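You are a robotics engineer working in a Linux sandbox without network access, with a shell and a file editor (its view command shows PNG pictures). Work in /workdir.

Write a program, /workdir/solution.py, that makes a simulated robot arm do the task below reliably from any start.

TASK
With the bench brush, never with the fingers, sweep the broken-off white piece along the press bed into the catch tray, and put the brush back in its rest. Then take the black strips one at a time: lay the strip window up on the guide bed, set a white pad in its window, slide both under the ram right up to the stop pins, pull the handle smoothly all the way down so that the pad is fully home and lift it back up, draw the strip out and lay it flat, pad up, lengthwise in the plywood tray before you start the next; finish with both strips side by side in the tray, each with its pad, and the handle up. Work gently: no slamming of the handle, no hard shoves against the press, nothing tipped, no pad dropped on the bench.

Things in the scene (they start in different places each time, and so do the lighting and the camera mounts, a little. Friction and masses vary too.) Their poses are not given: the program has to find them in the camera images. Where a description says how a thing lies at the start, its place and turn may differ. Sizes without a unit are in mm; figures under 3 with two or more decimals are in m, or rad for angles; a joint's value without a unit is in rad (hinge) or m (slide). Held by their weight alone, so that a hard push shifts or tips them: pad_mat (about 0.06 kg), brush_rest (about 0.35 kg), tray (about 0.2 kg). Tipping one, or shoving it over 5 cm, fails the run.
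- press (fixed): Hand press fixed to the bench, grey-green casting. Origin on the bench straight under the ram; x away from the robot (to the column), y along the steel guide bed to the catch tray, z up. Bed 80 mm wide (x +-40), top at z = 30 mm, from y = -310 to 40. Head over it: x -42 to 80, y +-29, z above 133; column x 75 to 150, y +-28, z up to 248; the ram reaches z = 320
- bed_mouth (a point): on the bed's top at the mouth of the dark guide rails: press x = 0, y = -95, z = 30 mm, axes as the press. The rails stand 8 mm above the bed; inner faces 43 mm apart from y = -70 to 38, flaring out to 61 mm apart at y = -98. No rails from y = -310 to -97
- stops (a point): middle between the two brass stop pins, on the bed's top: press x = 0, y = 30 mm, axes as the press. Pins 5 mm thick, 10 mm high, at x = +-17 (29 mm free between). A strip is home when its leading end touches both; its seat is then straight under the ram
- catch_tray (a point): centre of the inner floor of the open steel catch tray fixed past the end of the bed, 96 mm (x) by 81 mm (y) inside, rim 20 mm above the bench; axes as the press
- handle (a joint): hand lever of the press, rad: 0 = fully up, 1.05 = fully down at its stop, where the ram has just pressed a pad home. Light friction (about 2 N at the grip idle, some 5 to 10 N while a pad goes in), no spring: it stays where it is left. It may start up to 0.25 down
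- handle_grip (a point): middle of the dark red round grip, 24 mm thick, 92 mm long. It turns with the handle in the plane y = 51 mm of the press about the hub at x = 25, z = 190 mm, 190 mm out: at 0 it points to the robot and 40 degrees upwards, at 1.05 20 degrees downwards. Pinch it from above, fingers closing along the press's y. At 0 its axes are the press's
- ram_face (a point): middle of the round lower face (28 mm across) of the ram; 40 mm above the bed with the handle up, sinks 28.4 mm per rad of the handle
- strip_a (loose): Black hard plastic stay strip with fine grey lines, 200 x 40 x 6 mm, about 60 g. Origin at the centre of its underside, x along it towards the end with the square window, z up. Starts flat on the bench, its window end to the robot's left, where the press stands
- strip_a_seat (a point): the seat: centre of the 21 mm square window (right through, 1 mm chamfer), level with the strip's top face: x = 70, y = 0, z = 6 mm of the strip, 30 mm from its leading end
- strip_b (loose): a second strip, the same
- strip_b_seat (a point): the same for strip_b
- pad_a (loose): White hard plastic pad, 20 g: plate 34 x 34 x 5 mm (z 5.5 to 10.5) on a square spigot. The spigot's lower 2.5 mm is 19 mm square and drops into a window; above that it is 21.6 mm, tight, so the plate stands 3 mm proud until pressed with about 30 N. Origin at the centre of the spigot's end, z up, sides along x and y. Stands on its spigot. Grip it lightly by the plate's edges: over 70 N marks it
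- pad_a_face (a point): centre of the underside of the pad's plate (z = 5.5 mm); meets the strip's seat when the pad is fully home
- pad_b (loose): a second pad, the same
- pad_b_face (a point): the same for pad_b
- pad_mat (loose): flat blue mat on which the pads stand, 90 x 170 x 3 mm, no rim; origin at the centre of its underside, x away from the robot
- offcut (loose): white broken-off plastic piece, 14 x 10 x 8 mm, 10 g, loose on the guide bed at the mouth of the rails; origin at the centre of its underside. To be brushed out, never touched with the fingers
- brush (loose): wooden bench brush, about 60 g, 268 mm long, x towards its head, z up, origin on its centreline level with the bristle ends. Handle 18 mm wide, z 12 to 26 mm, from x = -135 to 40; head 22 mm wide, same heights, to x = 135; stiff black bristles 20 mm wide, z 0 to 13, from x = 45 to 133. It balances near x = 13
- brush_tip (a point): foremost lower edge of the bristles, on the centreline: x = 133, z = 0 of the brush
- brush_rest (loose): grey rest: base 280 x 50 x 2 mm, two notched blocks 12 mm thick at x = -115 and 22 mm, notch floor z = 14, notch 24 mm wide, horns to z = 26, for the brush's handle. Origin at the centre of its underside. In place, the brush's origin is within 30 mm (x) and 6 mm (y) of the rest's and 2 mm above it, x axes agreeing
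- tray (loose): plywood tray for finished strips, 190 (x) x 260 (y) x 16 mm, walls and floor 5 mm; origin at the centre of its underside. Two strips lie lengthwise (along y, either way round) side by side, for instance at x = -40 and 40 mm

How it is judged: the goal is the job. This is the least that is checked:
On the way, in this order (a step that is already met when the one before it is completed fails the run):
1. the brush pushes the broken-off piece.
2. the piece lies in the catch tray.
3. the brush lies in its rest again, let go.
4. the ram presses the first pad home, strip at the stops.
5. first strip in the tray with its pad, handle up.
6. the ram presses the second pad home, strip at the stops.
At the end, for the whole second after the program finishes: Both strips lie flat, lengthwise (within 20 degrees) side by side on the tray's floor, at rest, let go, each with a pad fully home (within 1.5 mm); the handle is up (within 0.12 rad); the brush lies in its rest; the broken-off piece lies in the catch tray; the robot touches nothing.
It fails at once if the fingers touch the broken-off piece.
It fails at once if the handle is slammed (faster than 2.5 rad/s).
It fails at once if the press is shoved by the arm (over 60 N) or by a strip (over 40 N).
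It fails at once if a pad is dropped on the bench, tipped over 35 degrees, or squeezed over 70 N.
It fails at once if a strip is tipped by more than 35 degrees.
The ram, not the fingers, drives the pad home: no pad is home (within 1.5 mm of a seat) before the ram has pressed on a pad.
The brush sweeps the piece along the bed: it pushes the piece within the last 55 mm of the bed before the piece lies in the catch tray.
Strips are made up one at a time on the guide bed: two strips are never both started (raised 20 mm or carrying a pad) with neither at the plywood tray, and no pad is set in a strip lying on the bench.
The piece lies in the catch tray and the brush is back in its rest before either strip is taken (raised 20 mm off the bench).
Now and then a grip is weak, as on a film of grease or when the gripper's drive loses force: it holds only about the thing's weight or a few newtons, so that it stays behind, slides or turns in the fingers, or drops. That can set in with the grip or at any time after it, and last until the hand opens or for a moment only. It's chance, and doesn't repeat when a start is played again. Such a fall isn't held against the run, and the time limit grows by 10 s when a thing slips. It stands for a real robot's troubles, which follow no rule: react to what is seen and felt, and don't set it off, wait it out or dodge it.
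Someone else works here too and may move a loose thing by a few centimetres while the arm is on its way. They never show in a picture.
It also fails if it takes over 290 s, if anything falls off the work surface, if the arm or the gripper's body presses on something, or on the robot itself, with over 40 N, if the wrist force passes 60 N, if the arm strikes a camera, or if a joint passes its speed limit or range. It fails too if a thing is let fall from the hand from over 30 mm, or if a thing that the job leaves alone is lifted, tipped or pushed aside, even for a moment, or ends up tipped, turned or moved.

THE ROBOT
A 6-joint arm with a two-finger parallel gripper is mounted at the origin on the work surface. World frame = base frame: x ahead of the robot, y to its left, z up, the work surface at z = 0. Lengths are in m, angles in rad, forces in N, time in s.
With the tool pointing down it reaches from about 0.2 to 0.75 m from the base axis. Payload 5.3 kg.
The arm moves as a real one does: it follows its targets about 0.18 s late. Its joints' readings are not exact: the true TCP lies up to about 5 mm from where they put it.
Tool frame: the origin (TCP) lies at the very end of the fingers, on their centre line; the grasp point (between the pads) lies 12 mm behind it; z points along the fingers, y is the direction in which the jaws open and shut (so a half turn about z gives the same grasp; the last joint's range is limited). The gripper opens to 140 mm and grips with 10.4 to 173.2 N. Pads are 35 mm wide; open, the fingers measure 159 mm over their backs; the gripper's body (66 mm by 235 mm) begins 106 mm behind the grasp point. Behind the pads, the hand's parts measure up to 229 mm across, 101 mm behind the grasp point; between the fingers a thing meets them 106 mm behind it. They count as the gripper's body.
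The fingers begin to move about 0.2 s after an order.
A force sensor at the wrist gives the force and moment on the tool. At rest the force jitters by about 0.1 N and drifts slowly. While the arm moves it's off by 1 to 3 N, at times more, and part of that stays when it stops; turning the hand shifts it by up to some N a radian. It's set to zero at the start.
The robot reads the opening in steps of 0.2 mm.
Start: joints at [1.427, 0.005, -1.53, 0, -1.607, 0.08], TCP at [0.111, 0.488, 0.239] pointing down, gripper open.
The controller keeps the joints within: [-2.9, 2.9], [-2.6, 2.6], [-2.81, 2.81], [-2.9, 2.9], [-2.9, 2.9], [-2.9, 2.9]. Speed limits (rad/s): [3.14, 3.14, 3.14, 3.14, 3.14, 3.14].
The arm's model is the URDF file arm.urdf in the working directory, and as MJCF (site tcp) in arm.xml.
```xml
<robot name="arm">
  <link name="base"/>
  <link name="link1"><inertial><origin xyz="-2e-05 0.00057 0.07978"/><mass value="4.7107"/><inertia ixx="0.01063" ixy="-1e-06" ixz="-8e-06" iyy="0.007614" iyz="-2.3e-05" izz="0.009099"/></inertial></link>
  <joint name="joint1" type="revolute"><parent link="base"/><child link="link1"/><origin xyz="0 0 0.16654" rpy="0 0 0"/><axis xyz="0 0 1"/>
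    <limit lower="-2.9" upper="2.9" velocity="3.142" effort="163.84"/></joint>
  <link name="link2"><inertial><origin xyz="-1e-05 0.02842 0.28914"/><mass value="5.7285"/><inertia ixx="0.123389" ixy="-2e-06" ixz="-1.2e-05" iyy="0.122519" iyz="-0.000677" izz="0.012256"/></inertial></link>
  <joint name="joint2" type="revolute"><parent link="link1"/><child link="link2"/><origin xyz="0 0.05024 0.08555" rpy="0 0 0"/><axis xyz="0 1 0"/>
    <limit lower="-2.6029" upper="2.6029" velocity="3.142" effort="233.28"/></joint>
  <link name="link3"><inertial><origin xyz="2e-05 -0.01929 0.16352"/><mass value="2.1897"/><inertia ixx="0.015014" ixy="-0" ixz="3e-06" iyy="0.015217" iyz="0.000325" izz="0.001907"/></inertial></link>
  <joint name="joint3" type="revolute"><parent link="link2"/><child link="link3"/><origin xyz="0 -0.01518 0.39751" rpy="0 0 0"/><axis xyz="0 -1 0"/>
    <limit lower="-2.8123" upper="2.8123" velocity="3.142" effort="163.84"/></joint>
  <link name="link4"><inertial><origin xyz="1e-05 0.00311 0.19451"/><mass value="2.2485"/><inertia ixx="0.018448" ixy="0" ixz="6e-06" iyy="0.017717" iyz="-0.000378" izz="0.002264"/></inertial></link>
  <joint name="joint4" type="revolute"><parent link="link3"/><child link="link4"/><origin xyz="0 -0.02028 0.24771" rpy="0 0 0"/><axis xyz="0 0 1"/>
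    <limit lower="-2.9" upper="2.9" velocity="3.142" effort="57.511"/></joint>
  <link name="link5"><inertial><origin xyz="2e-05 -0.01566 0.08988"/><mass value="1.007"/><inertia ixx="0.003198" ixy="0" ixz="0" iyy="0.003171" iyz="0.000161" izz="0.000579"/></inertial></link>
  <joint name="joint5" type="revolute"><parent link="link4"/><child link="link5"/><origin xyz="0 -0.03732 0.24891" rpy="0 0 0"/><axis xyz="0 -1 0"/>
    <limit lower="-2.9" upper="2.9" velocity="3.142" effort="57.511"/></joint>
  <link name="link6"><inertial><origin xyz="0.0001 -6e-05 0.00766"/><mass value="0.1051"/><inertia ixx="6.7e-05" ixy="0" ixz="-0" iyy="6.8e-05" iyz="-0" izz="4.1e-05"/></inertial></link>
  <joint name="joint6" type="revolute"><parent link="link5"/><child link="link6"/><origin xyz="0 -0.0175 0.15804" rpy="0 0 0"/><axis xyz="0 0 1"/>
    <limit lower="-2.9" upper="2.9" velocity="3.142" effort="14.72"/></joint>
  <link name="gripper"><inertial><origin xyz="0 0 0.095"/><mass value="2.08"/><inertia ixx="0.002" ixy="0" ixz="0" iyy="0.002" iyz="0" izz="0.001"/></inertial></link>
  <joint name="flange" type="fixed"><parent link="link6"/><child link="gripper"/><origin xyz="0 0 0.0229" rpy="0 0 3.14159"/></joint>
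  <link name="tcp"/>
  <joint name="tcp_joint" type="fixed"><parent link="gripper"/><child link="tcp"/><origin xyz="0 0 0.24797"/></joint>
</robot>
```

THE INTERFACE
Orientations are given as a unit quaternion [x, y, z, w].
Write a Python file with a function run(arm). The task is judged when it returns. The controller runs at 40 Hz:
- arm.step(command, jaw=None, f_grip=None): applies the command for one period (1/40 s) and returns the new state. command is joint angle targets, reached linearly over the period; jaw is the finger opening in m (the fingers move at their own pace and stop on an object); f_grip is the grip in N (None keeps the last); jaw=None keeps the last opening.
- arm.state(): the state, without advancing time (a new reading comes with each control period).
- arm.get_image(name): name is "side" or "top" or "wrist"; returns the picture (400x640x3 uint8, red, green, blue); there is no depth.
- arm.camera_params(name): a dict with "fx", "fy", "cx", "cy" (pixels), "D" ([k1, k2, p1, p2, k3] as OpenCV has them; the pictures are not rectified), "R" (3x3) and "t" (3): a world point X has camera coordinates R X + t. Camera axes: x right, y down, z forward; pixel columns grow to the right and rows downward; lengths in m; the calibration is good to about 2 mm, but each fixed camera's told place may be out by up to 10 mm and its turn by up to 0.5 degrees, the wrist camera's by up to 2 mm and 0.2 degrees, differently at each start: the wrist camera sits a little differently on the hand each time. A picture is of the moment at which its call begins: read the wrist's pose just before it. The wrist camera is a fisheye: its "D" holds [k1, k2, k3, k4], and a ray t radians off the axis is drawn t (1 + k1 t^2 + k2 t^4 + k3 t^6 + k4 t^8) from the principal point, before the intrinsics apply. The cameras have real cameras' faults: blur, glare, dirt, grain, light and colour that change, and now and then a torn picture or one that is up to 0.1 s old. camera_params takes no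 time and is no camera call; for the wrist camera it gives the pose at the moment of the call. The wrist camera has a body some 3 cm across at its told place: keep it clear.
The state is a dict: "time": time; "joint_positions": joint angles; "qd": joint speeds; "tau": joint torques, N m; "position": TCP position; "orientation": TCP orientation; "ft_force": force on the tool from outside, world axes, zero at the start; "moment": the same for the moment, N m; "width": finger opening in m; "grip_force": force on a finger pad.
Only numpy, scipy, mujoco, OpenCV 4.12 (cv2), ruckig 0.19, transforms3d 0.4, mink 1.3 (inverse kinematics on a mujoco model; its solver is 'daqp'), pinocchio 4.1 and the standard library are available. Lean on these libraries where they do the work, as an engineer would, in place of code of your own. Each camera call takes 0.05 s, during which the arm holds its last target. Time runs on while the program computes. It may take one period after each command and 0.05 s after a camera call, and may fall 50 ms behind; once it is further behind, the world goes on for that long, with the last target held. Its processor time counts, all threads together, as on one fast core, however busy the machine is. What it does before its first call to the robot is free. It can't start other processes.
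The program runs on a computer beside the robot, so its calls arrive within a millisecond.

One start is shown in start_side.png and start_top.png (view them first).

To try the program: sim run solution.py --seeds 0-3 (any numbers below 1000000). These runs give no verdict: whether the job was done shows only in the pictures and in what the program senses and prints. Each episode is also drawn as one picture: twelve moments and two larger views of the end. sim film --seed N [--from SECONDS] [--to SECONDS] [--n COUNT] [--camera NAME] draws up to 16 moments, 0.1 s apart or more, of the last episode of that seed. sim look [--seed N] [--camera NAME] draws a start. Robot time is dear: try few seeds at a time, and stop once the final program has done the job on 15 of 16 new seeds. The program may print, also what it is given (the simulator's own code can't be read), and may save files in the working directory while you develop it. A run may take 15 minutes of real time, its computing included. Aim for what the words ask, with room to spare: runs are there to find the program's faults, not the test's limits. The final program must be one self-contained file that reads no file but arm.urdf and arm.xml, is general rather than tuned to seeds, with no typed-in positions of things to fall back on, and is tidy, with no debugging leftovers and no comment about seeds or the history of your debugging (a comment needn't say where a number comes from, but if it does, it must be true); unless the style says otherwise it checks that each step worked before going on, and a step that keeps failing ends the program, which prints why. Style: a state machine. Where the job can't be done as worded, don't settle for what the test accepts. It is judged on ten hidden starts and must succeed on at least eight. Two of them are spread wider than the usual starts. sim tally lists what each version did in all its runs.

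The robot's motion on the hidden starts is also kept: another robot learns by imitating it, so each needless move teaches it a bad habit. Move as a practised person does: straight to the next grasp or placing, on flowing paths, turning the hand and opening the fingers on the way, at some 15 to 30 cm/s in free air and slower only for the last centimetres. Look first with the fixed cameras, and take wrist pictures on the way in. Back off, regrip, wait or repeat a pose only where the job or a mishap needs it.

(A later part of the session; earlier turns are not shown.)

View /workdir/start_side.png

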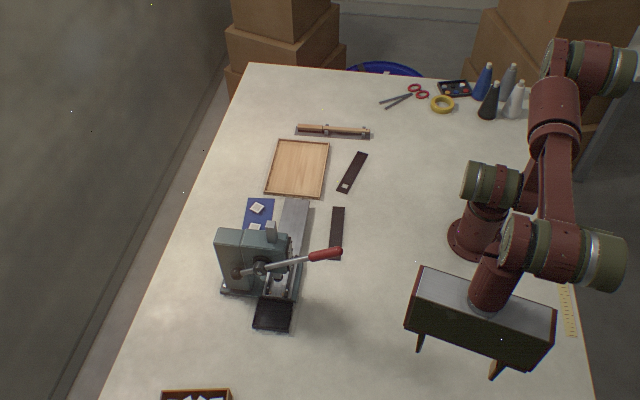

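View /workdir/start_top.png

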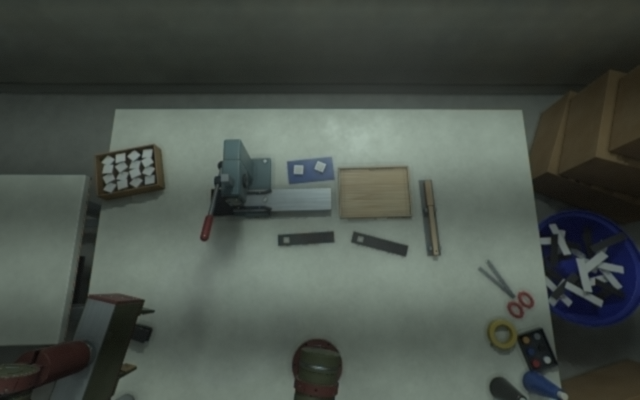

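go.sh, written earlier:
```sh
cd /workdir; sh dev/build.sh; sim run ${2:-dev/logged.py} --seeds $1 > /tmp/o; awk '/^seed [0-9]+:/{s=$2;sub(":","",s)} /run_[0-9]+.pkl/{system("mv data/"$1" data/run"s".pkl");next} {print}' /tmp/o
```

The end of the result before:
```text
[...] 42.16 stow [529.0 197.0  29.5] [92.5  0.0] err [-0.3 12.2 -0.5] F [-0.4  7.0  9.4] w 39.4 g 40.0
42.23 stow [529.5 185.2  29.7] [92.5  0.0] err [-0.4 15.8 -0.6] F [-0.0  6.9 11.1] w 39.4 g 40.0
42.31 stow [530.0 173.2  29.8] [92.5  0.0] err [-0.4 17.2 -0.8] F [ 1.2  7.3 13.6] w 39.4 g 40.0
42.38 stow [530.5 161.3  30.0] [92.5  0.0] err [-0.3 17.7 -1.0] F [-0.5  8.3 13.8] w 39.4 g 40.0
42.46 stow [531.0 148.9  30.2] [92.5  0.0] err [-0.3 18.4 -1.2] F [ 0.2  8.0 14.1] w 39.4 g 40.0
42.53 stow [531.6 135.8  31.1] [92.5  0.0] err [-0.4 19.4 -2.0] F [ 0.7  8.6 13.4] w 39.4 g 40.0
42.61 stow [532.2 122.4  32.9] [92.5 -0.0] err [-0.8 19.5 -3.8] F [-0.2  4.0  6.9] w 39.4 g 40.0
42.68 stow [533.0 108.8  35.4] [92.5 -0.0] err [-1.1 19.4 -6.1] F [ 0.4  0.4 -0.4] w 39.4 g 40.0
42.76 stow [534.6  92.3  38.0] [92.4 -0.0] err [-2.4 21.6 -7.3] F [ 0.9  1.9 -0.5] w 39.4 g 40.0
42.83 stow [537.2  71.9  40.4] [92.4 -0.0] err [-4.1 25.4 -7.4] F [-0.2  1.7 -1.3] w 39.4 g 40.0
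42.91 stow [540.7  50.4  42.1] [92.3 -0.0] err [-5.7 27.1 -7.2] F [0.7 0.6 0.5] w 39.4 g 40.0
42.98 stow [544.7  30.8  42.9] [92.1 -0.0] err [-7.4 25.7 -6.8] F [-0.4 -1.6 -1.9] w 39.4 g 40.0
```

```bash
cd /workdir; python dev/tk.py 1 18.8 21 3 | cut -c1-16,70-; cat > /tmp/e.py <<'E'
import sys;sys.path.insert(0,'/workdir/dev')
from ed import edit
edit('p3_job.py',
"GIVE = 0.3 * MM","GIVE = 0.45 * MM",
"if np.abs(change).max() < 0.3 * elapsed:","if np.abs(change).max() < 0.3 * elapsed and np.linalg.norm(self.forces[-1]) < 5:",
"takes to make up for it when slow, s","takes to make up for it when slow and free, s",
("        self.go(frame(*np.multiply(direction","    def grip("),'''        calm = max([stroke.end for stroke in self.strokes], default=self.clock) + 0.15
        self.go(frame(*np.multiply(direction, travel)) @ self.goal_frame, speed)
        while self.strokes:
            self.tick()
            resistance = np.dot(np.mean(list(self.forces)[:5], 0) - self.forces[-1], direction)
            if resistance > force + 3.0 * (self.clock < calm):      # the sensor is off while the arm brakes
                self.halt()
                return True
        return False

''',
("    def close_in","    def reach_for"),'''    def close_in(self, aim, observe, tolerance=4 * MM, rough=False):
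        """Come down to aim(), taking wrist pictures on the way in.

        A picture may be stale or torn, so the hand goes by one only if it agrees with what was
        expected or with the picture before. If the place is known only roughly, it steers early too.
        """
        robot = self.robot
        last = aim()
        robot.go(last, NEAR, 0.045)
        if rough:
            robot.arrive_over(0.010)
            if observe(robot.look()):
                last = aim()
                robot.go(last, 0.15)
        for _ in range(9):
            robot.arrive_over(0.3 * tolerance)
            if not observe(robot.look()):
                robot.wait(0.075)
                continue
            hand = aim()
            if span(pose_vector(hand) - pose_vector(last)) < tolerance:
                correction = span(pose_vector(hand) - robot.goal)
                robot.go(hand, 0.15)
                if correction < 2 * tolerance:
                    return
            last = hand
        raise Mishap("the wrist camera gives no steady sight of the place")

''',
"self.close_in(aim, observe, thing.placed is not None)","self.close_in(aim, observe, rough=not self.press_seen_near)",
"start(0.013)), observe)","start(0.013)), observe, 2.5 * MM, not self.press_seen_near)",
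"observe, tolerance=1.5 * MM)","observe, 2 * MM)",
"observe, tolerance=4 * MM)","observe, 6 * MM)",
"locate_window_end(view), True, 1.5 * MM)","locate_window_end(view), 1.5 * MM)",
"observe, True, 5 * MM)","observe)",
("            for rise, end, blend in","    def carry"),'''            back = -self.press.pose[:3, 1]
            robot.go(raised(robot.goal_frame, 2 * MM), NEAR)
            robot.go(frame(*back * (y + 0.050)) @ robot.goal_frame, 0.16, 1.5 * MM)
            robot.go(frame(*back * 0.055) @ raised(robot.goal_frame, 0.012), 0.16, 0.03)

''',
'''0.012), NEAR)
            raise Mishap("it came''','''0.012), NEAR)
            self.astray = self.target.model is not PAD
            raise Mishap("it came''',
"# it is taken from where it fell, so it may sit askew in the fingers","# after a mishap it may sit askew in the fingers",
"swing_until(17)","swing_until(16)",
)
E
python /tmp/e.py
cat > dev/sum.py <<'E'
import sys,numpy as np,re;sys.path.insert(0,'/workdir/dev')
from log import load
for s in sys.argv[1:]:
    L=load(s);T=L['ticks'];ln=L['lines']
    g=lambda p:' '.join(m.group(1) for l in ln for m in [re.search(p,l)] if m)
    pk={}
    for t in T: pk[t[1]]=max(pk.get(t[1],0),np.linalg.norm(t[4]))
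    print(f"--{s}: {T[-1][0]:.0f}s views {len(L['views'])} fix {g(r'fix .(.*) y')} floor {g(r'floor (.*)')} | high {g(r'high (.*)')}\n    home {g(r'home .(.*?) y')} | handle {g(r' handle ([-0-9.]+)')} | swing {g(r'swing (.*)')}\n    piece {g(r'piece (.*)')} spots {g(r'spots (.*)')} NONE {g(r'find (.*) NONE')} pressfail {g(r'press (False)')}")
    print('    F',' '.join(f'{k} {v:.0f}' for k,v in pk.items() if v>8))
    weak=[f'{t[0]:.1f}:{t[1]}:{t[6]:.0f}' for a,t in zip(T,T[1:]) if a[6]>10 and t[6]<9 and abs(t[5]-a[5])<.0008]
    if weak: print('    weak',weak)
E
sh dev/go.sh 2-5; python dev/sum.py 2 3 4 5
```

```text
18.81 take_str [] F [-2.1  0.3 10.3] w 49.5 g 5.2
18.88 take_str [] F [-1.8  0.0 10.0] w 39.6 g 42.4
18.96 lay_stri [] F [-1.7 -0.0  9.9] w 39.6 g 42.3
19.03 lay_stri [] F [-1.8 -0.1 10.1] w 39.6 g 42.3
19.11 lay_stri [] F [-1.9 -0.1 10.0] w 39.6 g 42.3
19.18 lay_stri [5.1] F [-0.7  0.1 -3.9] w 39.6 g 40.0
19.26 lay_stri [8.5] F [-0.1 -0.2 -2.7] w 39.6 g 40.0
19.33 lay_stri [7.0] F [ 0.2 -0.4  0.1] w 39.6 g 40.0
19.41 lay_stri [2.6] F [ 0.4 -0.5  0.4] w 39.6 g 40.0
19.48 lay_stri [] F [-0.7 -1.7  1.0] w 39.6 g 40.0
19.56 lay_stri [2.8] F [-0.0 -2.3  0.2] w 39.6 g 40.0
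19.63 lay_stri [1.3] F [-1.1 -2.0 -0.2] w 39.6 g 40.0
19.71 lay_stri [0.2] F [-0.7 -2.0  0.2] w 39.6 g 40.0
19.83 lay_stri [0.3] F [2.3 1.3 0.1] w 39.6 g 40.0
19.91 lay_stri [0.2] F [-0.2 -0.1  1.0] w 39.6 g 40.0
19.98 lay_stri [] F [-1.6  0.0 -0.8] w 39.6 g 40.0
20.06 lay_stri [] F [-1.3  0.6 -0.1] w 39.6 g 40.0
20.13 lay_stri [] F [-0.6  0.7  0.0] w 39.6 g 40.0
20.21 lay_stri [] F [-0.1  1.3 -0.1] w 39.6 g 40.0
20.33 lay_stri [] F [ 1.0  1.4 -0.6] w 39.6 g 40.0
20.41 lay_stri [] F [-0.7 -0.2 -1.2] w 39.6 g 40.0
20.48 lay_stri [] F [ 0.5  0.1 -1.5] w 39.6 g 40.0
20.56 lay_stri [] F [ 0.1 -0.0 -0.5] w 39.6 g 40.0
20.68 lay_stri [] F [-1.1 -1.2 -0.0] w 39.9 g 5.6
20.76 lay_stri [] F [ 0.2 -0.2 -0.9] w 39.9 g 4.7
20.83 lay_stri [] F [ 0.1 -0.5  0.0] w 39.0 g 40.0
20.91 lay_stri [] F [-0.8 -0.9 -1.0] w 39.0 g 40.0
20.98 lay_stri [] F [ 0.6  0.5 -0.9] w 39.0 g 40.0
seed 2: ran (50.04 s, 0.64 s of it while the program computed)
  peaks (forces smoothed over 0.04 s; joint_speed as a share of its limit): {'wrist_N': 26.88, 'joint_speed': 0.41}; upsets: ['strip_a was moved 19 mm at 3.2 s']
  printed:
    12.2 sweep: the piece is not in the catch tray; trying again.
    14.2 sweep: the brush met resistance; trying again.
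    17.9 sweep: the brush met resistance; trying again.
    33.4 lay_strip: the strip does not lie on the bed; trying again.
    39.0 lay_strip: the strip does not lie on the bed; trying again.
    43.0 lay_strip: the strip does not lie on the bed; trying again.
    48.6 Stopped: lay_strip keeps failing: the strip does not lie on the bed.
seed 3: ran (48.96 s, 0.51 s of it while the program computed)
  peaks (forces smoothed over 0.04 s; joint_speed as a share of its limit): {'wrist_N': 4.81, 'joint_speed': 0.36}; upsets: ['strip_a was moved 25 mm at 2.8 s']
  printed:
    10.6 sweep: the wrist camera gives no steady sight of the place; trying again.
    13.8 sweep: the wrist camera gives no steady sight of the place; trying again.
    30.7 sweep: the wrist camera gives no steady sight of the place; trying again.
    47.4 Stopped: sweep keeps failing: the wrist camera gives no steady sight of the place.
seed 4: ran (52.83 s, 0.43 s of it while the program computed)
  peaks (forces smoothed over 0.04 s; joint_speed as a share of its limit): {'wrist_N': 12.11, 'joint_speed': 0.46}
  printed:
    15.3 return_brush: the wrist camera gives no steady sight of the place; trying again.
    16.8 return_brush: the wrist camera gives no steady sight of the place; trying again.
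    41.7 take_handle: the wrist camera gives no steady sight of the place; trying again.
    44.9 take_handle: the wrist camera gives no steady sight of the place; trying again.
    48.1 take_handle: the wrist camera gives no steady sight of the place; trying again.
    51.3 Stopped: take_handle keeps failing: the wrist camera gives no steady sight of the place.
seed 5: ran (58.88 s, 0.58 s of it while the program computed)
  peaks (forces smoothed over 0.04 s; joint_speed as a share of its limit): {'wrist_N': 16.44, 'joint_speed': 0.42}
  printed:
    10.0 sweep: the bristles were not felt to meet the bed; trying again.
    25.4 sweep: the wrist camera gives no steady sight of the place; trying again.
    41.7 sweep: the wrist camera gives no steady sight of the place; trying again.
    57.4 Stopped: sweep keeps failing: the wrist camera gives no steady sight of the place.
seed 2 drawn, picture: /workdir/pics/film_29_2.png
seed 3 drawn, picture: /workdir/pics/film_29_3.png
seed 4 drawn, picture: /workdir/pics/film_29_4.png
seed 5 drawn, picture: /workdir/pics/film_29_5.png
4 run
--2: 49s views 58 fix -1.2 -1.1 -0.6 floor -1.86 -2.15 | high 2.10 1.40 1.12 0.59 4.16 -0.29 -0.05 22.63 -0.34
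    home  | handle  | swing 
    piece [ 14. -73.] [ 13. -76.] is not in the catch tray; trying again. [-15. -20.] [-16. -20.] [-15. -20.] [-16. -20.] [-16. -20.] [-16. -20.] [ 11. -47.] [ 11. -49.] [ 10. -55.] spots 0.28 0.38 0.01 0.01 0.01 0.01 0.29 0.31 0.33 0.32 0.34 0.27 0.19 0.24 0.23 0.69 NONE STRIP STRIP STRIP TRAY REST STRIP STRIP STRIP STRIP TRAY REST STRIP STRIP STRIP TRAY REST STRIP STRIP STRIP pressfail 
    F sweep 20 return_brush 30 take_strip 10 lay_strip 10
--3: 47s views 77 fix 0.4 -0.8 0.3 floor  | high 4.54 3.31
    home  | handle  | swing 
    piece [  -4. -150.] [  25. -150.] [  25. -150.] [  25. -150.] [ -4. -64.] [ -2. -65.] [  25. -150.] [  25. -150.] [ -3. -76.] [ -3. -65.] [ -4. -75.] [  25. -150.] [  25. -150.] [ -3. -61.] [ -2. -64.] [ -2. -65.] [  25. -150.] [  25. -150.] [ -2. -67.] [ -2. -60.] [ -3. -76.] [  25. -150.] [  25. -150.] [ -3. -62.] [ -3. -65.] [ -2. -65.] [  25. -150.] [  25. -150.] [ -3. -66.] [ -3. -66.] [ -4. -75.] [  25. -150.] [  25. -150.] [ -3. -66.] [ -3. -65.] [  25. -150.] [  25. -150.] [ -3. -70.] [ -3. -65.] [ -2. -65.] spots 0.48 0.63 0.62 0.53 0.79 0.79 0.53 0.58 0.79 0.83 0.78 0.48 0.51 0.86 0.78 0.81 0.53 0.55 0.95 0.75 0.54 0.44 0.50 0.96 0.89 0.84 0.55 0.50 0.97 0.98 0.60 0.44 0.43 0.98 0.90 0.51 0.42 0.96 0.82 0.78 NONE BRUSH REST REST REST pressfail 
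    F 
--4: 51s views 91 fix 0.7 -0.9 -1.6 floor -1.82 -2.49 | high 0.03 -0.05 -0.67 0.00
    home 0.0 -70.4 30.0 | handle 0.153 0.154 0.154 0.150 | swing 
    piece [  1. -77.] [  1. -78.] spots 1.25 1.21 0.50 NONE REST REST REST REST REST REST REST REST REST REST REST REST REST REST REST REST REST REST pressfail 
    F return_brush 11 take_strip 13
--5: 57s views 82 fix 1.8 -1.3 -1.3 floor  | high -4.32 -3.42 -3.15 1.21
    home  | handle  | swing 
    piece [-13. -35.] [-13. -35.] [-13. -33.] [-14. -45.] [-14. -46.] [-14. -68.] [-14. -70.] [-14. -74.] [-14. -72.] spots 1.01 1.13 1.16 1.28 1.28 1.26 1.30 1.38 1.27 NONE TRAY REST TRAY REST TRAY REST pressfail False False False False False False False False False False False False False False False False False False False False False False False False False False False
    F take_brush 10 recover 16 return_brush 17
```

```bash
cd /workdir; for s in 2 3 4 5; do echo SEED $s; python dev/log.py $s | cut -c1-150 | awk '{ if ($2=="view") printf "[v%s]",$3; else print }' | head -$([ $s = 4 ] && echo 120 || echo 60); done
```

```text
SEED 2
  0.00 == survey
[v0][v1][v2][v3][v4]  0.63     fix (-1.2 -1.1 -0.6 y0.00 p0.00)
  0.63 == take_brush
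[v5]  4.28     find REST ('(423.0 -402.8 0.0 y2.39 p-0.00)', 's0.93 v0.64 sc0.45')
  4.28     find BRUSH ('(426.4 -401.2 2.0 y2.37 p-0.00)', 's0.76 v0.61 sc0.52')
[v6]  4.53     find REST ('(422.8 -402.7 0.0 y2.69 p-0.00)', 's0.94 v0.62 sc0.41')
  4.53     find BRUSH ('(426.1 -401.9 2.0 y2.68 p-0.00)', 's1.00 v0.67 sc0.57')
  5.46     held (8.6 0.0 -12.8 y0.00 p17.74) w 18.0
  5.46 == sweep
[v7]  6.28     grip True (7.7 0.0 -12.5 y0.00 p17.74) [('(-0.7 1.0 0.2 y0.00 p19.16)', '0.77'), ('(0.0 0.2 -0.0 y0.00 p24.58)', '0.63'), ('(-0.0 -0.0 0.0 
[v8]  6.78     grip True (7.7 0.0 -12.5 y0.00 p17.74) [('(-1.5 0.6 0.5 y-0.00 p18.91)', '0.53'), ('(-0.0 -0.1 0.0 y0.00 p24.32)', '0.50'), ('(-0.0 -0.5 0.
[v9]  7.28     grip True (6.9 0.0 -12.3 y0.00 p17.74) [('(-0.7 0.7 0.2 y-0.00 p18.55)', '0.96')]
[v10]  7.81     grip True (6.7 0.0 -12.2 y0.00 p17.74) [('(0.0 0.8 -0.0 y0.00 p18.80)', '1.00')]
  7.81     press True (505.8 282.3 0.0 y-2.41 p-0.00) ['SCR 0.98', 'PRE 0.74'] sc 0.46
  7.81     spots 0.28
  7.81     piece [ 14. -73.]
[v11]  8.13     grip True (6.6 0.0 -12.2 y0.00 p17.74) [('(0.0 0.8 -0.0 y0.00 p18.72)', '1.00')]
  8.13     press True (507.3 280.8 0.0 y-2.79 p-0.00) ['SCR 1.00', 'PRE 0.75'] sc 0.53
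  8.13     spots 0.38
  8.13     piece [ 13. -76.]
  8.63     feel True (508.5 27.6 41.7 y87.28 p-17.72)
  8.63     high 2.10
[v12] 11.48     spots 0.01
[v13] 11.73     spots 0.01
[v14] 11.98     spots 0.01
[v15] 12.23     spots 0.01
 12.23 ** sweep: the piece is not in the catch tray; trying again.
 12.23 == sweep
[v16] 12.58     grip True (9.8 0.0 -13.2 y0.00 p17.74) [('(3.2 0.5 -1.0 y-0.00 p17.68)', '1.00')]
 12.58     press True (507.1 279.9 0.0 y-2.78 p-0.00) ['SCR 1.00', 'PRE 0.78'] sc 0.62
 12.58     spots 0.29
 12.58     piece [-15. -20.]
[v17] 12.66     grip True (10.3 0.0 -13.4 y0.00 p17.74) [('(0.6 0.5 -0.2 y0.00 p18.06)', '1.00')]
 12.66     press True (507.1 280.1 0.0 y-2.71 p-0.00) ['SCR 1.00', 'PRE 0.74'] sc 0.62
 12.66     spots 0.31
 12.66     piece [-16. -20.]
[v18] 13.03     grip True (10.7 0.0 -13.5 y0.00 p17.74) [('(0.4 0.5 -0.1 y0.00 p18.19)', '1.00')]
 13.03     press True (506.5 280.3 0.0 y-2.64 p-0.00) ['SCR 1.00', 'PRE 0.78'] sc 0.64
 13.03     spots 0.33
 13.03     piece [-15. -20.]
 13.58     feel True (480.0 24.0 41.0 y87.37 p-17.74)
 13.58     high 1.40
 14.23 ** sweep: the brush met resistance; trying again.
 14.63 == sweep
[v19] 15.26     grip True (10.1 0.0 -13.3 y0.00 p17.74) [('(-0.6 0.1 0.2 y-0.00 p17.73)', '0.86')]
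 15.26     press True (507.0 279.4 0.0 y-2.38 p-0.00) ['SCR 1.00', 'PRE 0.71'] sc 0.59
 15.26     spots 0.32
 15.26     piece [-16. -20.]
[v20] 15.33     grip True (10.1 0.0 -13.3 y0.00 p17.74) [('(-0.0 0.2 0.0 y0.00 p17.61)', '0.86')]
 15.33     press True (507.3 280.0 0.0 y-2.80 p-0.00) ['SCR 1.00', 'PRE 0.76'] sc 0.63
 15.33     spots 0.34
 15.33     piece [-16. -20.]
[v21] 15.73     grip True (10.4 0.0 -13.4 y0.00 p17.74) [('(0.3 0.2 -0.1 y-0.00 p17.71)', '0.91')]
 15.73     press True (506.6 280.6 0.0 y-2.70 p-0.00) ['SCR 1.00', 'PRE 0.79'] sc 0.61
 15.73     spots 0.27
 15.73     piece [-16. -20.]
 16.28     feel True (478.6 24.9 40.7 y87.32 p-17.75)
 16.28     high 1.12
 17.88 ** sweep: the brush met resistance; trying again.
 18.28 == sweep
SEED 3
  0.00 == survey
[v0][v1][v2][v3][v4]  0.62     fix (0.4 -0.8 0.3 y0.00 p0.00)
  0.62 == take_brush
[v5]  4.39     find REST ('(494.1 -406.3 0.0 y1.97 p-0.00)', 's0.76 v0.69 sc0.44')
  4.39     find BRUSH NONE ['0.57/0.74', '0.57/0.74', '0.57/0.74', '0.57/0.74']
[v6]  4.52     find REST ('(494.2 -405.6 0.0 y2.16 p-0.00)', 's0.95 v0.64 sc0.43')
  4.52     find BRUSH ('(498.7 -407.4 2.0 y2.38 p-0.00)', 's0.75 v0.72 sc0.62')
[v7]  4.59     find REST ('(494.1 -405.8 0.0 y2.33 p-0.00)', 's0.95 v0.64 sc0.43')
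  4.59     find BRUSH ('(498.5 -407.5 2.0 y2.68 p-0.00)', 's0.81 v0.70 sc0.59')
[v8]  4.84     find REST ('(493.4 -405.9 0.0 y2.53 p-0.00)', 's0.95 v0.63 sc0.42')
  4.84     find BRUSH ('(498.0 -407.5 2.0 y3.19 p-0.00)', 's0.85 v0.68 sc0.61')
  5.77     held (8.3 0.0 -13.0 y0.00 p17.76) w 18.0
  5.77 == sweep
[v9]  6.59     grip True (10.6 0.0 -13.8 y0.00 p17.76) [('(2.3 1.0 -0.7 y-0.00 p18.29)', '0.71'), ('(-0.0 -0.1 0.0 y0.00 p24.38)', '0.55'), ('(-0.0 -0.3 0
[v10]  7.09     grip True (10.6 0.0 -13.8 y0.00 p17.76) [('(-1.2 0.4 0.4 y-0.00 p18.63)', '0.55'), ('(-0.0 -0.5 0.0 y0.00 p24.00)', '0.52'), ('(0.0 0.2 -0.
[v11]  7.59     grip True (10.4 0.0 -13.7 y0.00 p17.76) [('(-0.1 1.1 0.0 y0.00 p18.28)', '0.91')]
[v12]  8.02     grip True (11.0 0.0 -13.9 y0.00 p17.76) [('(0.7 1.0 -0.2 y0.00 p18.40)', '0.96')]
  8.02     press True (546.8 271.0 0.0 y0.83 p-0.00) ['SCR 1.00', 'PRE 0.74'] sc 0.58
  8.02     spots 0.48
  8.02     piece [  -4. -150.]
[v13]  8.52     grip True (9.9 0.0 -13.5 y0.00 p17.76) [('(-0.9 0.9 0.3 y-0.00 p18.54)', '0.95')]
  8.52     press True (548.5 268.0 0.0 y0.53 p-0.00) ['SCR 1.00', 'PRE 0.63'] sc 0.39
  8.52     spots 0.63
  8.52     piece [  25. -150.]
[v14]  8.59     grip True (9.5 0.0 -13.4 y0.00 p17.76) [('(-0.3 0.9 0.1 y0.00 p18.40)', '0.95')]
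  8.59     press True (548.8 262.4 0.0 y0.48 p-0.00) ['SCR 0.42', 'PRE 0.73'] sc 0.24
  8.59     spots 0.62
  8.59     piece [  25. -150.]
[v15]  8.67     grip True (9.5 0.0 -13.4 y0.00 p17.76) [('(0.1 0.9 -0.0 y0.00 p18.34)', '0.95')]
  8.67     press True (548.7 262.7 0.0 y0.50 p-0.00) ['SCR 0.50', 'PRE 0.72'] sc 0.21
  8.67     spots 0.53
  8.67     piece [  25. -150.]
[v16]  9.12     grip True (9.4 0.0 -13.4 y0.00 p17.76) [('(0.0 0.9 -0.0 y-0.00 p18.38)', '1.00')]
  9.12     press True (549.5 258.1 0.0 y0.34 p-0.00) ['SCR 0.37', 'PRE 0.76'] sc 0.13
  9.12     spots 0.79
  9.12     piece [ -4. -64.]
[v17]  9.19     grip True (9.1 0.0 -13.3 y0.00 p17.76) [('(-0.2 0.9 0.1 y0.00 p18.17)', '0.98')]
  9.19     press True (549.2 258.6 0.0 y0.47 p-0.00) ['SCR 0.60', 'PRE 0.88'] sc 0.17
  9.19     spots 0.79
  9.19     piece [ -2. -65.]
[v18]  9.87     grip True (10.0 0.0 -13.6 y0.00 p17.76) [('(0.9 0.9 -0.3 y0.00 p17.78)', '0.93')]
  9.87     press True (547.9 270.0 0.0 y0.58 p-0.00) ['SCR 1.00', 'PRE 0.74'] sc 0.60
  9.87     spots 0.53
  9.87     piece [  25. -150.]
[v19]  9.94     grip True (10.0 0.0 -13.6 y0.00 p17.76) [('(-0.0 0.9 0.0 y-0.00 p18.09)', '0.95')]
  9.94     press True (548.1 269.6 0.0 y0.54 p-0.00) ['SCR 1.00', 'PRE 0.71'] sc 0.62
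  9.94     spots 0.58
  9.94     piece [  25. -150.]
[v20] 10.57     grip True (10.0 0.0 -13.6 y0.00 p17.76) [('(0.2 1.0 -0.0 y-0.00 p18.50)', '1.00')]
 10.57     press True (552.3 261.1 0.0 y0.40 p-0.00) ['SCR 1.00', 'PRE 0.73'] sc 0.61
 10.57     spots 0.79
 10.57     piece [ -3. -76.]
[v21] 10.64     grip True (9.2 0.0 -13.3 y0.00 p17.76) [('(-0.7 0.8 0.2 y-0.00 p18.21)', '1.00')]
 10.64     press True (548.9 258.3 0.0 y0.53 p-0.00) ['SCR 0.39', 'PRE 0.84'] sc 0.19
 10.64     spots 0.83
 10.64     piece [ -3. -65.]
 10.64 ** sweep: the wrist camera gives no steady sight of the place; trying again.
 10.64 == sweep
[v22] 11.04     grip True (11.1 0.0 -13.9 y0.00 p17.76) [('(2.0 1.1 -0.6 y0.00 p18.18)', '0.96')]
 11.04     press True (547.4 270.9 0.0 y0.73 p-0.00) ['SCR 1.00', 'PRE 0.77'] sc 0.54
SEED 4
  0.00 == survey
[v0][v1][v2][v3][v4]  0.59     fix (0.7 -0.9 -1.6 y0.00 p0.00)
  0.59 == take_brush
[v5]  4.39     find REST ('(456.8 -441.7 0.0 y6.88 p-0.00)', 's0.83 v0.70 sc0.48')
  4.39     find BRUSH ('(456.9 -441.9 2.0 y6.92 p-0.00)', 's0.98 v0.67 sc0.58')
[v6]  4.67     find REST ('(456.8 -441.2 0.0 y7.36 p-0.00)', 's0.95 v0.67 sc0.44')
  4.67     find BRUSH ('(457.2 -441.8 2.0 y7.42 p-0.00)', 's0.98 v0.72 sc0.63')
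  5.59     held (8.6 0.0 -12.8 y0.00 p17.75) w 18.0
  5.59 == sweep
[v7]  6.42     grip True (9.8 0.0 -13.2 y0.00 p17.75) [('(1.3 1.3 -0.4 y-0.00 p18.35)', '0.85'), ('(0.0 0.2 -0.0 y0.00 p24.46)', '0.65'), ('(0.0 0.1 -0.0 
[v8]  6.92     grip True (9.9 0.0 -13.2 y0.00 p17.75) [('(0.2 1.0 -0.1 y-0.00 p18.28)', '0.98')]
[v9]  7.42     grip True (10.3 0.0 -13.4 y0.00 p17.75) [('(0.5 1.0 -0.2 y-0.00 p18.69)', '0.98')]
[v10]  7.94     grip True (10.2 0.0 -13.3 y0.00 p17.75) [('(-0.0 1.0 0.0 y0.00 p18.15)', '0.98')]
  7.94     press True (553.4 245.1 0.0 y-2.10 p-0.00) ['SCR 1.00', 'PRE 0.73'] sc 0.62
  7.94     spots 1.25
  7.94     piece [  1. -77.]
[v11]  8.34     grip True (9.7 0.0 -13.2 y0.00 p17.75) [('(-0.4 0.8 0.1 y0.00 p18.12)', '0.98')]
  8.34     press True (555.3 244.1 0.0 y-2.51 p-0.00) ['SCR 1.00', 'PRE 0.89'] sc 0.68
  8.34     spots 1.21
  8.34     piece [  1. -78.]
  8.94     feel True (545.2 -11.2 39.6 y87.55 p-17.77)
  8.94     high 0.03
[v12] 11.77     spots 0.50
 11.77 == return_brush
[v13] 12.27     grip True (10.1 0.0 -13.3 y0.00 p17.75) [('(0.4 0.8 -0.1 y-0.00 p18.06)', '0.98')]
[v14] 12.77     grip True (9.7 0.0 -13.2 y0.00 p17.75) [('(-0.3 0.7 0.1 y-0.00 p18.41)', '0.98')]
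[v15] 13.27     grip True (9.4 0.0 -13.1 y0.00 p17.75) [('(-0.2 0.6 0.1 y-0.00 p17.96)', '0.95')]
[v16] 13.94     grip True (9.3 0.0 -13.0 y0.00 p17.75) [('(-0.0 0.6 0.0 y0.00 p18.15)', '1.00')]
 13.94     find REST NONE ['0.53/0.69', '0.53/0.69', '0.53/0.69', '0.53/0.69']
[v17] 14.09     grip True (9.6 0.0 -13.1 y0.00 p17.75) [('(0.3 0.8 -0.1 y-0.00 p18.31)', '1.00')]
 14.09     find REST NONE ['0.57/0.74', '0.57/0.74', '0.57/0.74', '0.57/0.74']
[v18] 14.24     grip True (9.7 0.0 -13.2 y0.00 p17.75) [('(0.2 0.8 -0.1 y0.00 p18.28)', '1.00')]
 14.24     find REST NONE ['0.56/0.71', '0.57/0.70', '0.53/0.73', '0.53/0.72']
[v19] 14.39     grip True (9.6 0.0 -13.1 y0.00 p17.75) [('(0.1 0.8 -0.0 y-0.00 p18.24)', '1.00')]
 14.39     find REST NONE ['0.57/0.70', '0.56/0.69', '0.57/0.70', '0.56/0.69']
[v20] 14.54     grip True (9.7 0.0 -13.2 y0.00 p17.75) [('(0.2 0.8 -0.1 y-0.00 p18.32)', '1.00')]
 14.54     find REST NONE ['0.57/0.69', '0.57/0.69', '0.57/0.69', '0.57/0.69']
[v21] 14.69     grip True (9.7 0.0 -13.2 y0.00 p17.75) [('(0.1 0.8 -0.0 y-0.00 p18.31)', '1.00')]
 14.69     find REST NONE ['0.57/0.69', '0.56/0.69', '0.56/0.69', '0.56/0.69']
[v22] 14.84     grip True (9.7 0.0 -13.2 y0.00 p17.75) [('(0.1 0.8 -0.0 y-0.00 p18.30)', '1.00')]
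 14.84     find REST NONE ['0.57/0.69', '0.57/0.69', '0.57/0.69', '0.57/0.69']
[v23] 14.99     grip True (9.8 0.0 -13.2 y0.00 p17.75) [('(0.1 0.8 -0.0 y-0.00 p18.32)', '1.00')]
 14.99     find REST NONE ['0.56/0.69', '0.56/0.69', '0.56/0.69', '0.56/0.69']
[v24] 15.14     grip True (9.7 0.0 -13.2 y0.00 p17.75) [('(0.0 0.8 -0.0 y-0.00 p18.33)', '1.00')]
 15.14     find REST NONE ['0.57/0.69', '0.57/0.69', '0.57/0.69', '0.57/0.69']
 15.27 ** return_brush: the wrist camera gives no steady sight of the place; trying again.
 15.27 == return_brush
[v25] 15.54     grip True (9.7 0.0 -13.2 y0.00 p17.75) [('(0.1 0.8 -0.0 y0.00 p18.31)', '1.00')]
 15.54     find REST NONE ['0.51/0.69', '0.51/0.69', '0.51/0.69', '0.51/0.69']
[v26] 15.69     grip True (9.8 0.0 -13.2 y0.00 p17.75) [('(0.2 0.8 -0.1 y-0.00 p18.36)', '1.00')]
 15.69     find REST NONE ['0.56/0.70', '0.56/0.70', '0.56/0.70', '0.56/0.70']
[v27] 15.84     grip True (9.7 0.0 -13.2 y0.00 p17.75) [('(0.1 0.8 -0.0 y0.00 p18.45)', '1.00')]
 15.84     find REST ('(504.8 -435.0 0.0 y7.29 p-0.00)', 's0.60 v0.73 sc0.30')
[v28] 15.92     grip True (9.7 0.0 -13.2 y0.00 p17.75) [('(0.0 0.8 -0.0 y0.00 p18.45)', '1.00')]
 15.92     find REST NONE ['0.59/0.76', '0.60/0.76', '0.43/0.93', '0.42/0.91']
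[v29] 16.07     grip True (9.7 0.0 -13.1 y0.00 p17.75) [('(0.1 0.8 -0.0 y0.00 p18.30)', '0.98')]
 16.07     find REST NONE ['0.56/0.69', '0.56/0.69', '0.38/0.86', '0.40/0.84']
[v30] 16.22     grip True (9.7 0.0 -13.2 y0.00 p17.75) [('(0.2 0.7 -0.1 y-0.00 p18.30)', '0.98')]
 16.22     find REST NONE ['0.56/0.69', '0.56/0.69', '0.35/0.84', '0.34/0.86']
[v31] 16.37     grip True (9.7 0.0 -13.2 y0.00 p17.75) [('(0.1 0.8 -0.0 y-0.00 p18.34)', '0.98')]
 16.37     find REST NONE ['0.57/0.69', '0.57/0.69', '0.57/0.69', '0.57/0.69']
[v32] 16.52     grip True (9.7 0.0 -13.2 y0.00 p17.75) [('(0.1 0.8 -0.0 y0.00 p18.31)', '0.98')]
 16.52     find REST NONE ['0.57/0.69', '0.57/0.69', '0.57/0.69', '0.57/0.69']
[v33] 16.67     grip True (9.8 0.0 -13.2 y0.00 p17.75) [('(0.1 0.8 -0.0 y-0.00 p18.32)', '0.98')]
 16.67     find REST NONE ['0.56/0.69', '0.56/0.69', '0.56/0.69', '0.56/0.69']
 16.79 ** return_brush: the wrist camera gives no steady sight of the place; trying again.
 16.79 == recover
 17.99     feel False (443.9 -442.6 15.6 y7.40 p-17.74)
[v34] 19.72     find TRAY ('(587.7 -245.7 0.0 y1.29 p-0.00)', 's0.70 v0.67 sc0.48')
 19.72     find MAT ('(697.6 17.4 0.0 y2.87 p-0.00)', 's1.00 v0.55 sc0.45')
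 19.72     find REST ('(477.3 -438.8 0.0 y7.48 p-0.00)', 's0.70 v0.97 sc0.52')
 19.72     find BRUSH ('(451.8 -440.7 10.2 y7.98 p-4.86)', 's0.91 v1.00 sc0.90')
 19.72     find BRUSH ('(451.8 -440.7 10.2 y7.98 p-4.86)', 's0.91 v1.00 sc0.84')
 19.72     find BRUSH ('(451.8 -440.7 10.2 y7.99 p-4.86)', 's0.91 v1.00 sc0.79')
 19.72 == take_brush
[v35] 20.39     find REST ('(457.2 -441.2 0.0 y7.36 p-0.00)', 's0.97 v0.68 sc0.45')
 20.39     find BRUSH ('(449.5 -441.0 2.0 y7.78 p-0.00)', 's0.84 v0.70 sc0.59')
[v36] 20.47     find REST ('(456.5 -441.2 0.0 y7.33 p-0.00)', 's0.96 v0.66 sc0.40')
 20.47     find BRUSH ('(455.8 -440.2 2.0 y7.82 p-0.00)', 's1.00 v0.70 sc0.62')
[v37] 20.54     find REST ('(456.5 -441.3 0.0 y7.33 p-0.00)', 's0.96 v0.64 sc0.40')
 20.54     find BRUSH ('(455.4 -440.3 2.0 y7.69 p-0.00)', 's1.00 v0.70 sc0.61')
[v38] 20.89     find REST ('(456.4 -441.3 0.0 y7.37 p-0.00)', 's0.95 v0.61 sc0.37')
 20.89     find BRUSH ('(455.6 -440.2 2.0 y7.71 p-0.00)', 's1.00 v0.69 sc0.61')
 21.82     held (8.3 0.0 -12.9 y0.00 p17.76) w 18.0
 21.82 == return_brush
[v39] 22.32     grip True (9.0 0.0 -13.2 y0.00 p17.76) [('(0.9 0.8 -0.3 y-0.00 p18.34)', '1.00')]
 22.32     find REST NONE ['0.57/0.72', '0.57/0.72', '0.57/0.72', '0.57/0.71']
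[v40] 22.47     grip True (9.3 0.0 -13.2 y0.00 p17.76) [('(0.4 0.8 -0.1 y-0.00 p18.49)', '1.00')]
 22.47     find REST ('(456.6 -439.8 0.0 y7.75 p-0.00)', 's1.00 v0.33 sc0.25')
 23.07     feel True (444.0 -441.3 11.7 y7.76 p-17.75)
 23.07     high -0.05
[v41] 23.32     find REST ('(456.1 -439.9 0.0 y7.85 p-0.00)', 's0.94 v0.58 sc0.29')
 23.32     find BRUSH ('(455.8 -439.0 2.0 y8.04 p-0.00)', 's1.00 v0.58 sc0.45')
 23.32 == next_strip
 23.32 == take_strip
[v42] 24.92     find STRIP ('(373.2 -225.9 0.0 y62.73 p-0.00)', 's1.00 v0.85 sc0.74')
 26.42     feel True (373.1 -226.3 -1.8 y62.75 p0.04)
 26.42     floor -1.82
 26.89     held (1.0 0.0 -1.4 y0.00 p-0.04) w 39.4
 26.89 == lay_strip
[v43] 27.72     grip True (0.6 0.0 -1.4 y0.00 p-0.04) [('(-0.4 0.5 -0.0 y0.00 p0.32)', '0.96')]
[v44] 28.22     grip True (0.6 0.0 -1.4 y0.00 p-0.04) [('(-0.0 0.4 -0.0 y0.00 p0.19)', '0.90')]
[v45] 28.29     grip True (0.5 0.0 -1.4 y0.00 p-0.04) [('(-0.1 0.5 -0.0 y-0.00 p0.31)', '0.87')]
 29.44     feel True (545.8 28.9 28.9 y87.49 p0.05)
 29.44     high -0.67
 29.44     floor -2.49
[v46] 29.69     find STRIP ('(545.2 29.8 27.5 y87.60 p-0.00)', 's0.93 v0.69 sc0.29')
 29.69 == take_pad
[v47] 30.92     find MAT ('(694.2 20.8 -2.5 y2.67 p-0.00)', 's0.80 v0.34 sc0.33')
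 30.92     find PAD ('(692.4 64.4 0.5 y-6.03 p-0.00)', 's1.00 v1.00 sc0.87')
 31.84     held (-1.3 0.0 -4.6 y0.00 p0.16) w 33.7
 31.84 == set_pad
[v48] 33.14     grip True (-1.2 0.0 -4.6 y0.00 p0.16) [('(0.1 0.0 -0.0 y-0.00 p0.16)', '1.00')]
 33.14     nose True (548.8 99.3 27.5 y87.49 p-0.00) 0.98
 33.94     feel True (548.9 100.1 35.6 y87.51 p-0.10)
 33.94     high 0.00
[v49] 34.19     press True (553.9 244.9 -2.5 y-2.27 p-0.00) ['SCR 1.00', 'PRE 0.73'] sc 0.72
 34.19     nose True (548.8 99.3 27.5 y87.49 p-0.00) 0.85
 34.19     find PAD ('(548.2 99.1 31.0 y87.43 p-0.00)', 's1.00 v1.00 sc0.41')
 34.19 == take_strip
SEED 5
  0.00 == survey
[v0][v1][v2][v3][v4]  0.58     fix (1.8 -1.3 -1.3 y0.00 p0.00)
  0.58 == take_brush
[v5]  4.06     find REST ('(418.0 -356.7 0.0 y-0.99 p-0.00)', 's0.71 v0.70 sc0.48')
  4.06     find BRUSH ('(416.4 -355.0 2.0 y-0.69 p-0.00)', 's0.63 v0.77 sc0.41')
[v6]  4.28     find REST ('(418.1 -356.3 0.0 y-0.19 p-0.00)', 's0.95 v0.67 sc0.45')
  4.28     find BRUSH ('(416.6 -356.4 2.0 y0.38 p-0.00)', 's0.76 v0.72 sc0.62')
  5.21     held (8.6 0.0 -12.9 y0.00 p17.75) w 18.0
  5.21 == sweep
[v7]  6.03     grip True (8.6 0.0 -12.9 y0.00 p17.75) [('(0.8 0.8 -0.2 y-0.00 p18.27)', '0.55'), ('(-0.0 -0.3 0.0 y-0.00 p24.18)', '0.39'), ('(0.0 0.1 -0.
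[v8]  6.53     grip False (8.6 0.0 -12.9 y0.00 p17.75) [('(-0.5 0.5 0.2 y-0.00 p18.21)', '0.49'), ('(-0.0 -0.4 0.0 y-0.00 p23.99)', '0.37'), ('(-0.0 0.1 0
[v9]  7.03     grip True (9.0 0.0 -13.0 y0.00 p17.75) [('(0.5 0.5 -0.2 y-0.00 p18.39)', '0.77'), ('(-0.0 -0.3 0.0 y-0.00 p23.96)', '0.57'), ('(-0.0 -0.2 0
[v10]  7.61     grip True (10.4 0.0 -13.5 y0.00 p17.75) [('(1.4 0.3 -0.4 y-0.00 p17.48)', '0.95')]
  7.61     press True (520.1 341.6 0.0 y-1.22 p-0.00) ['SCR 1.00', 'PRE 0.71'] sc 0.57
  7.61     spots 1.01
  7.61     piece [-13. -35.]
[v11]  7.98     grip True (9.3 0.0 -13.1 y0.00 p17.75) [('(-1.0 0.2 0.3 y-0.00 p18.04)', '1.00')]
  7.98     press True (517.8 342.0 0.0 y-1.28 p-0.00) ['SCR 1.00', 'PRE 0.75'] sc 0.59
  7.98     spots 1.13
  7.98     piece [-13. -35.]
[v12]  8.06     grip True (9.3 0.0 -13.1 y0.00 p17.75) [('(0.0 0.2 -0.0 y-0.00 p18.02)', '0.95')]
  8.06     press True (521.0 340.0 0.0 y-1.52 p-0.00) ['SCR 0.92', 'PRE 0.80'] sc 0.36
  8.06     spots 1.16
  8.06     piece [-13. -33.]
[v13]  8.13     grip True (9.2 0.0 -13.1 y0.00 p17.75) [('(-0.1 0.2 0.0 y0.00 p17.88)', '0.93')]
  8.13     press True (521.7 351.8 0.0 y-1.62 p-0.00) ['SCR 0.94', 'PRE 0.84'] sc 0.13
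  8.13     spots 1.28
  8.13     piece [-14. -45.]
[v14]  8.21     grip True (9.2 0.0 -13.1 y0.00 p17.75) [('(0.0 0.2 -0.0 y-0.00 p17.84)', '0.95')]
  8.21     press True (521.7 352.0 0.0 y-1.62 p-0.00) ['SCR 0.79', 'PRE 0.84'] sc 0.09
  8.21     spots 1.28
  8.21     piece [-14. -46.]
[v15]  8.51     grip True (9.4 0.0 -13.2 y0.00 p17.75) [('(0.2 0.2 -0.1 y0.00 p17.86)', '0.90')]
  8.51     press True (522.2 373.8 0.0 y-1.56 p-0.00) ['SCR 0.26', 'PRE 0.82'] sc 0.18
  8.51     spots 1.26
  8.51     piece [-14. -68.]
[v16]  8.58     grip True (9.3 0.0 -13.2 y0.00 p17.75) [('(-0.1 0.2 0.0 y-0.00 p17.80)', '0.95')]
  8.58     press True (522.2 376.9 0.0 y-1.60 p-0.00) ['SCR 0.33', 'PRE 0.84'] sc 0.18
  8.58     spots 1.30
  8.58     piece [-14. -70.]
[v17]  8.66     grip True (9.0 0.0 -13.1 y0.00 p17.75) [('(-0.3 0.2 0.1 y0.00 p17.77)', '0.95')]
  8.66     press True (522.4 378.9 0.0 y-1.64 p-0.00) ['SCR 0.40', 'PRE 0.84'] sc 0.19
  8.66     spots 1.38
  8.66     piece [-14. -74.]
[v18]  9.08     grip True (8.2 0.0 -12.8 y0.00 p17.75) [('(-0.9 0.2 0.3 y-0.00 p17.55)', '0.88')]
  9.08     press True (522.0 380.5 0.0 y-1.59 p-0.00) ['SCR 0.59', 'PRE 0.84'] sc 0.23
  9.08     spots 1.27
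  9.08     piece [-14. -72.]
 10.03     feel True (500.9 126.4 35.4 y88.42 p-17.74)
 10.03     high -4.32
 10.03 ** sweep: the bristles were not felt to meet the bed; trying again.
 10.03 == recover
 10.18     feel True (501.0 126.4 35.3 y88.43 p-17.74)
[v19] 11.81     find TRAY NONE ['0.18/0.21', '0.14/0.21', '0.38/0.21', '0.38/0.21']
 11.81     find MAT ('(657.2 117.5 0.0 y4.89 p-0.00)', 's0.89 v1.00 sc0.63')
 11.81     find REST NONE ['0.00/0.00', '0.00/0.00', '0.00/0.00', '0.00/0.00']
 11.81     find BRUSH ('(503.0 158.8 26.0 y88.59 p-5.14)', 's0.69 v1.00 sc0.88')
 11.81     find BRUSH ('(502.5 141.1 25.3 y88.58 p-5.99)', 's0.88 v1.00 sc0.89')
 11.81     find BRUSH ('(502.5 141.1 25.3 y88.58 p-5.99)', 's0.88 v1.00 sc0.88')
 11.81 == take_brush
```

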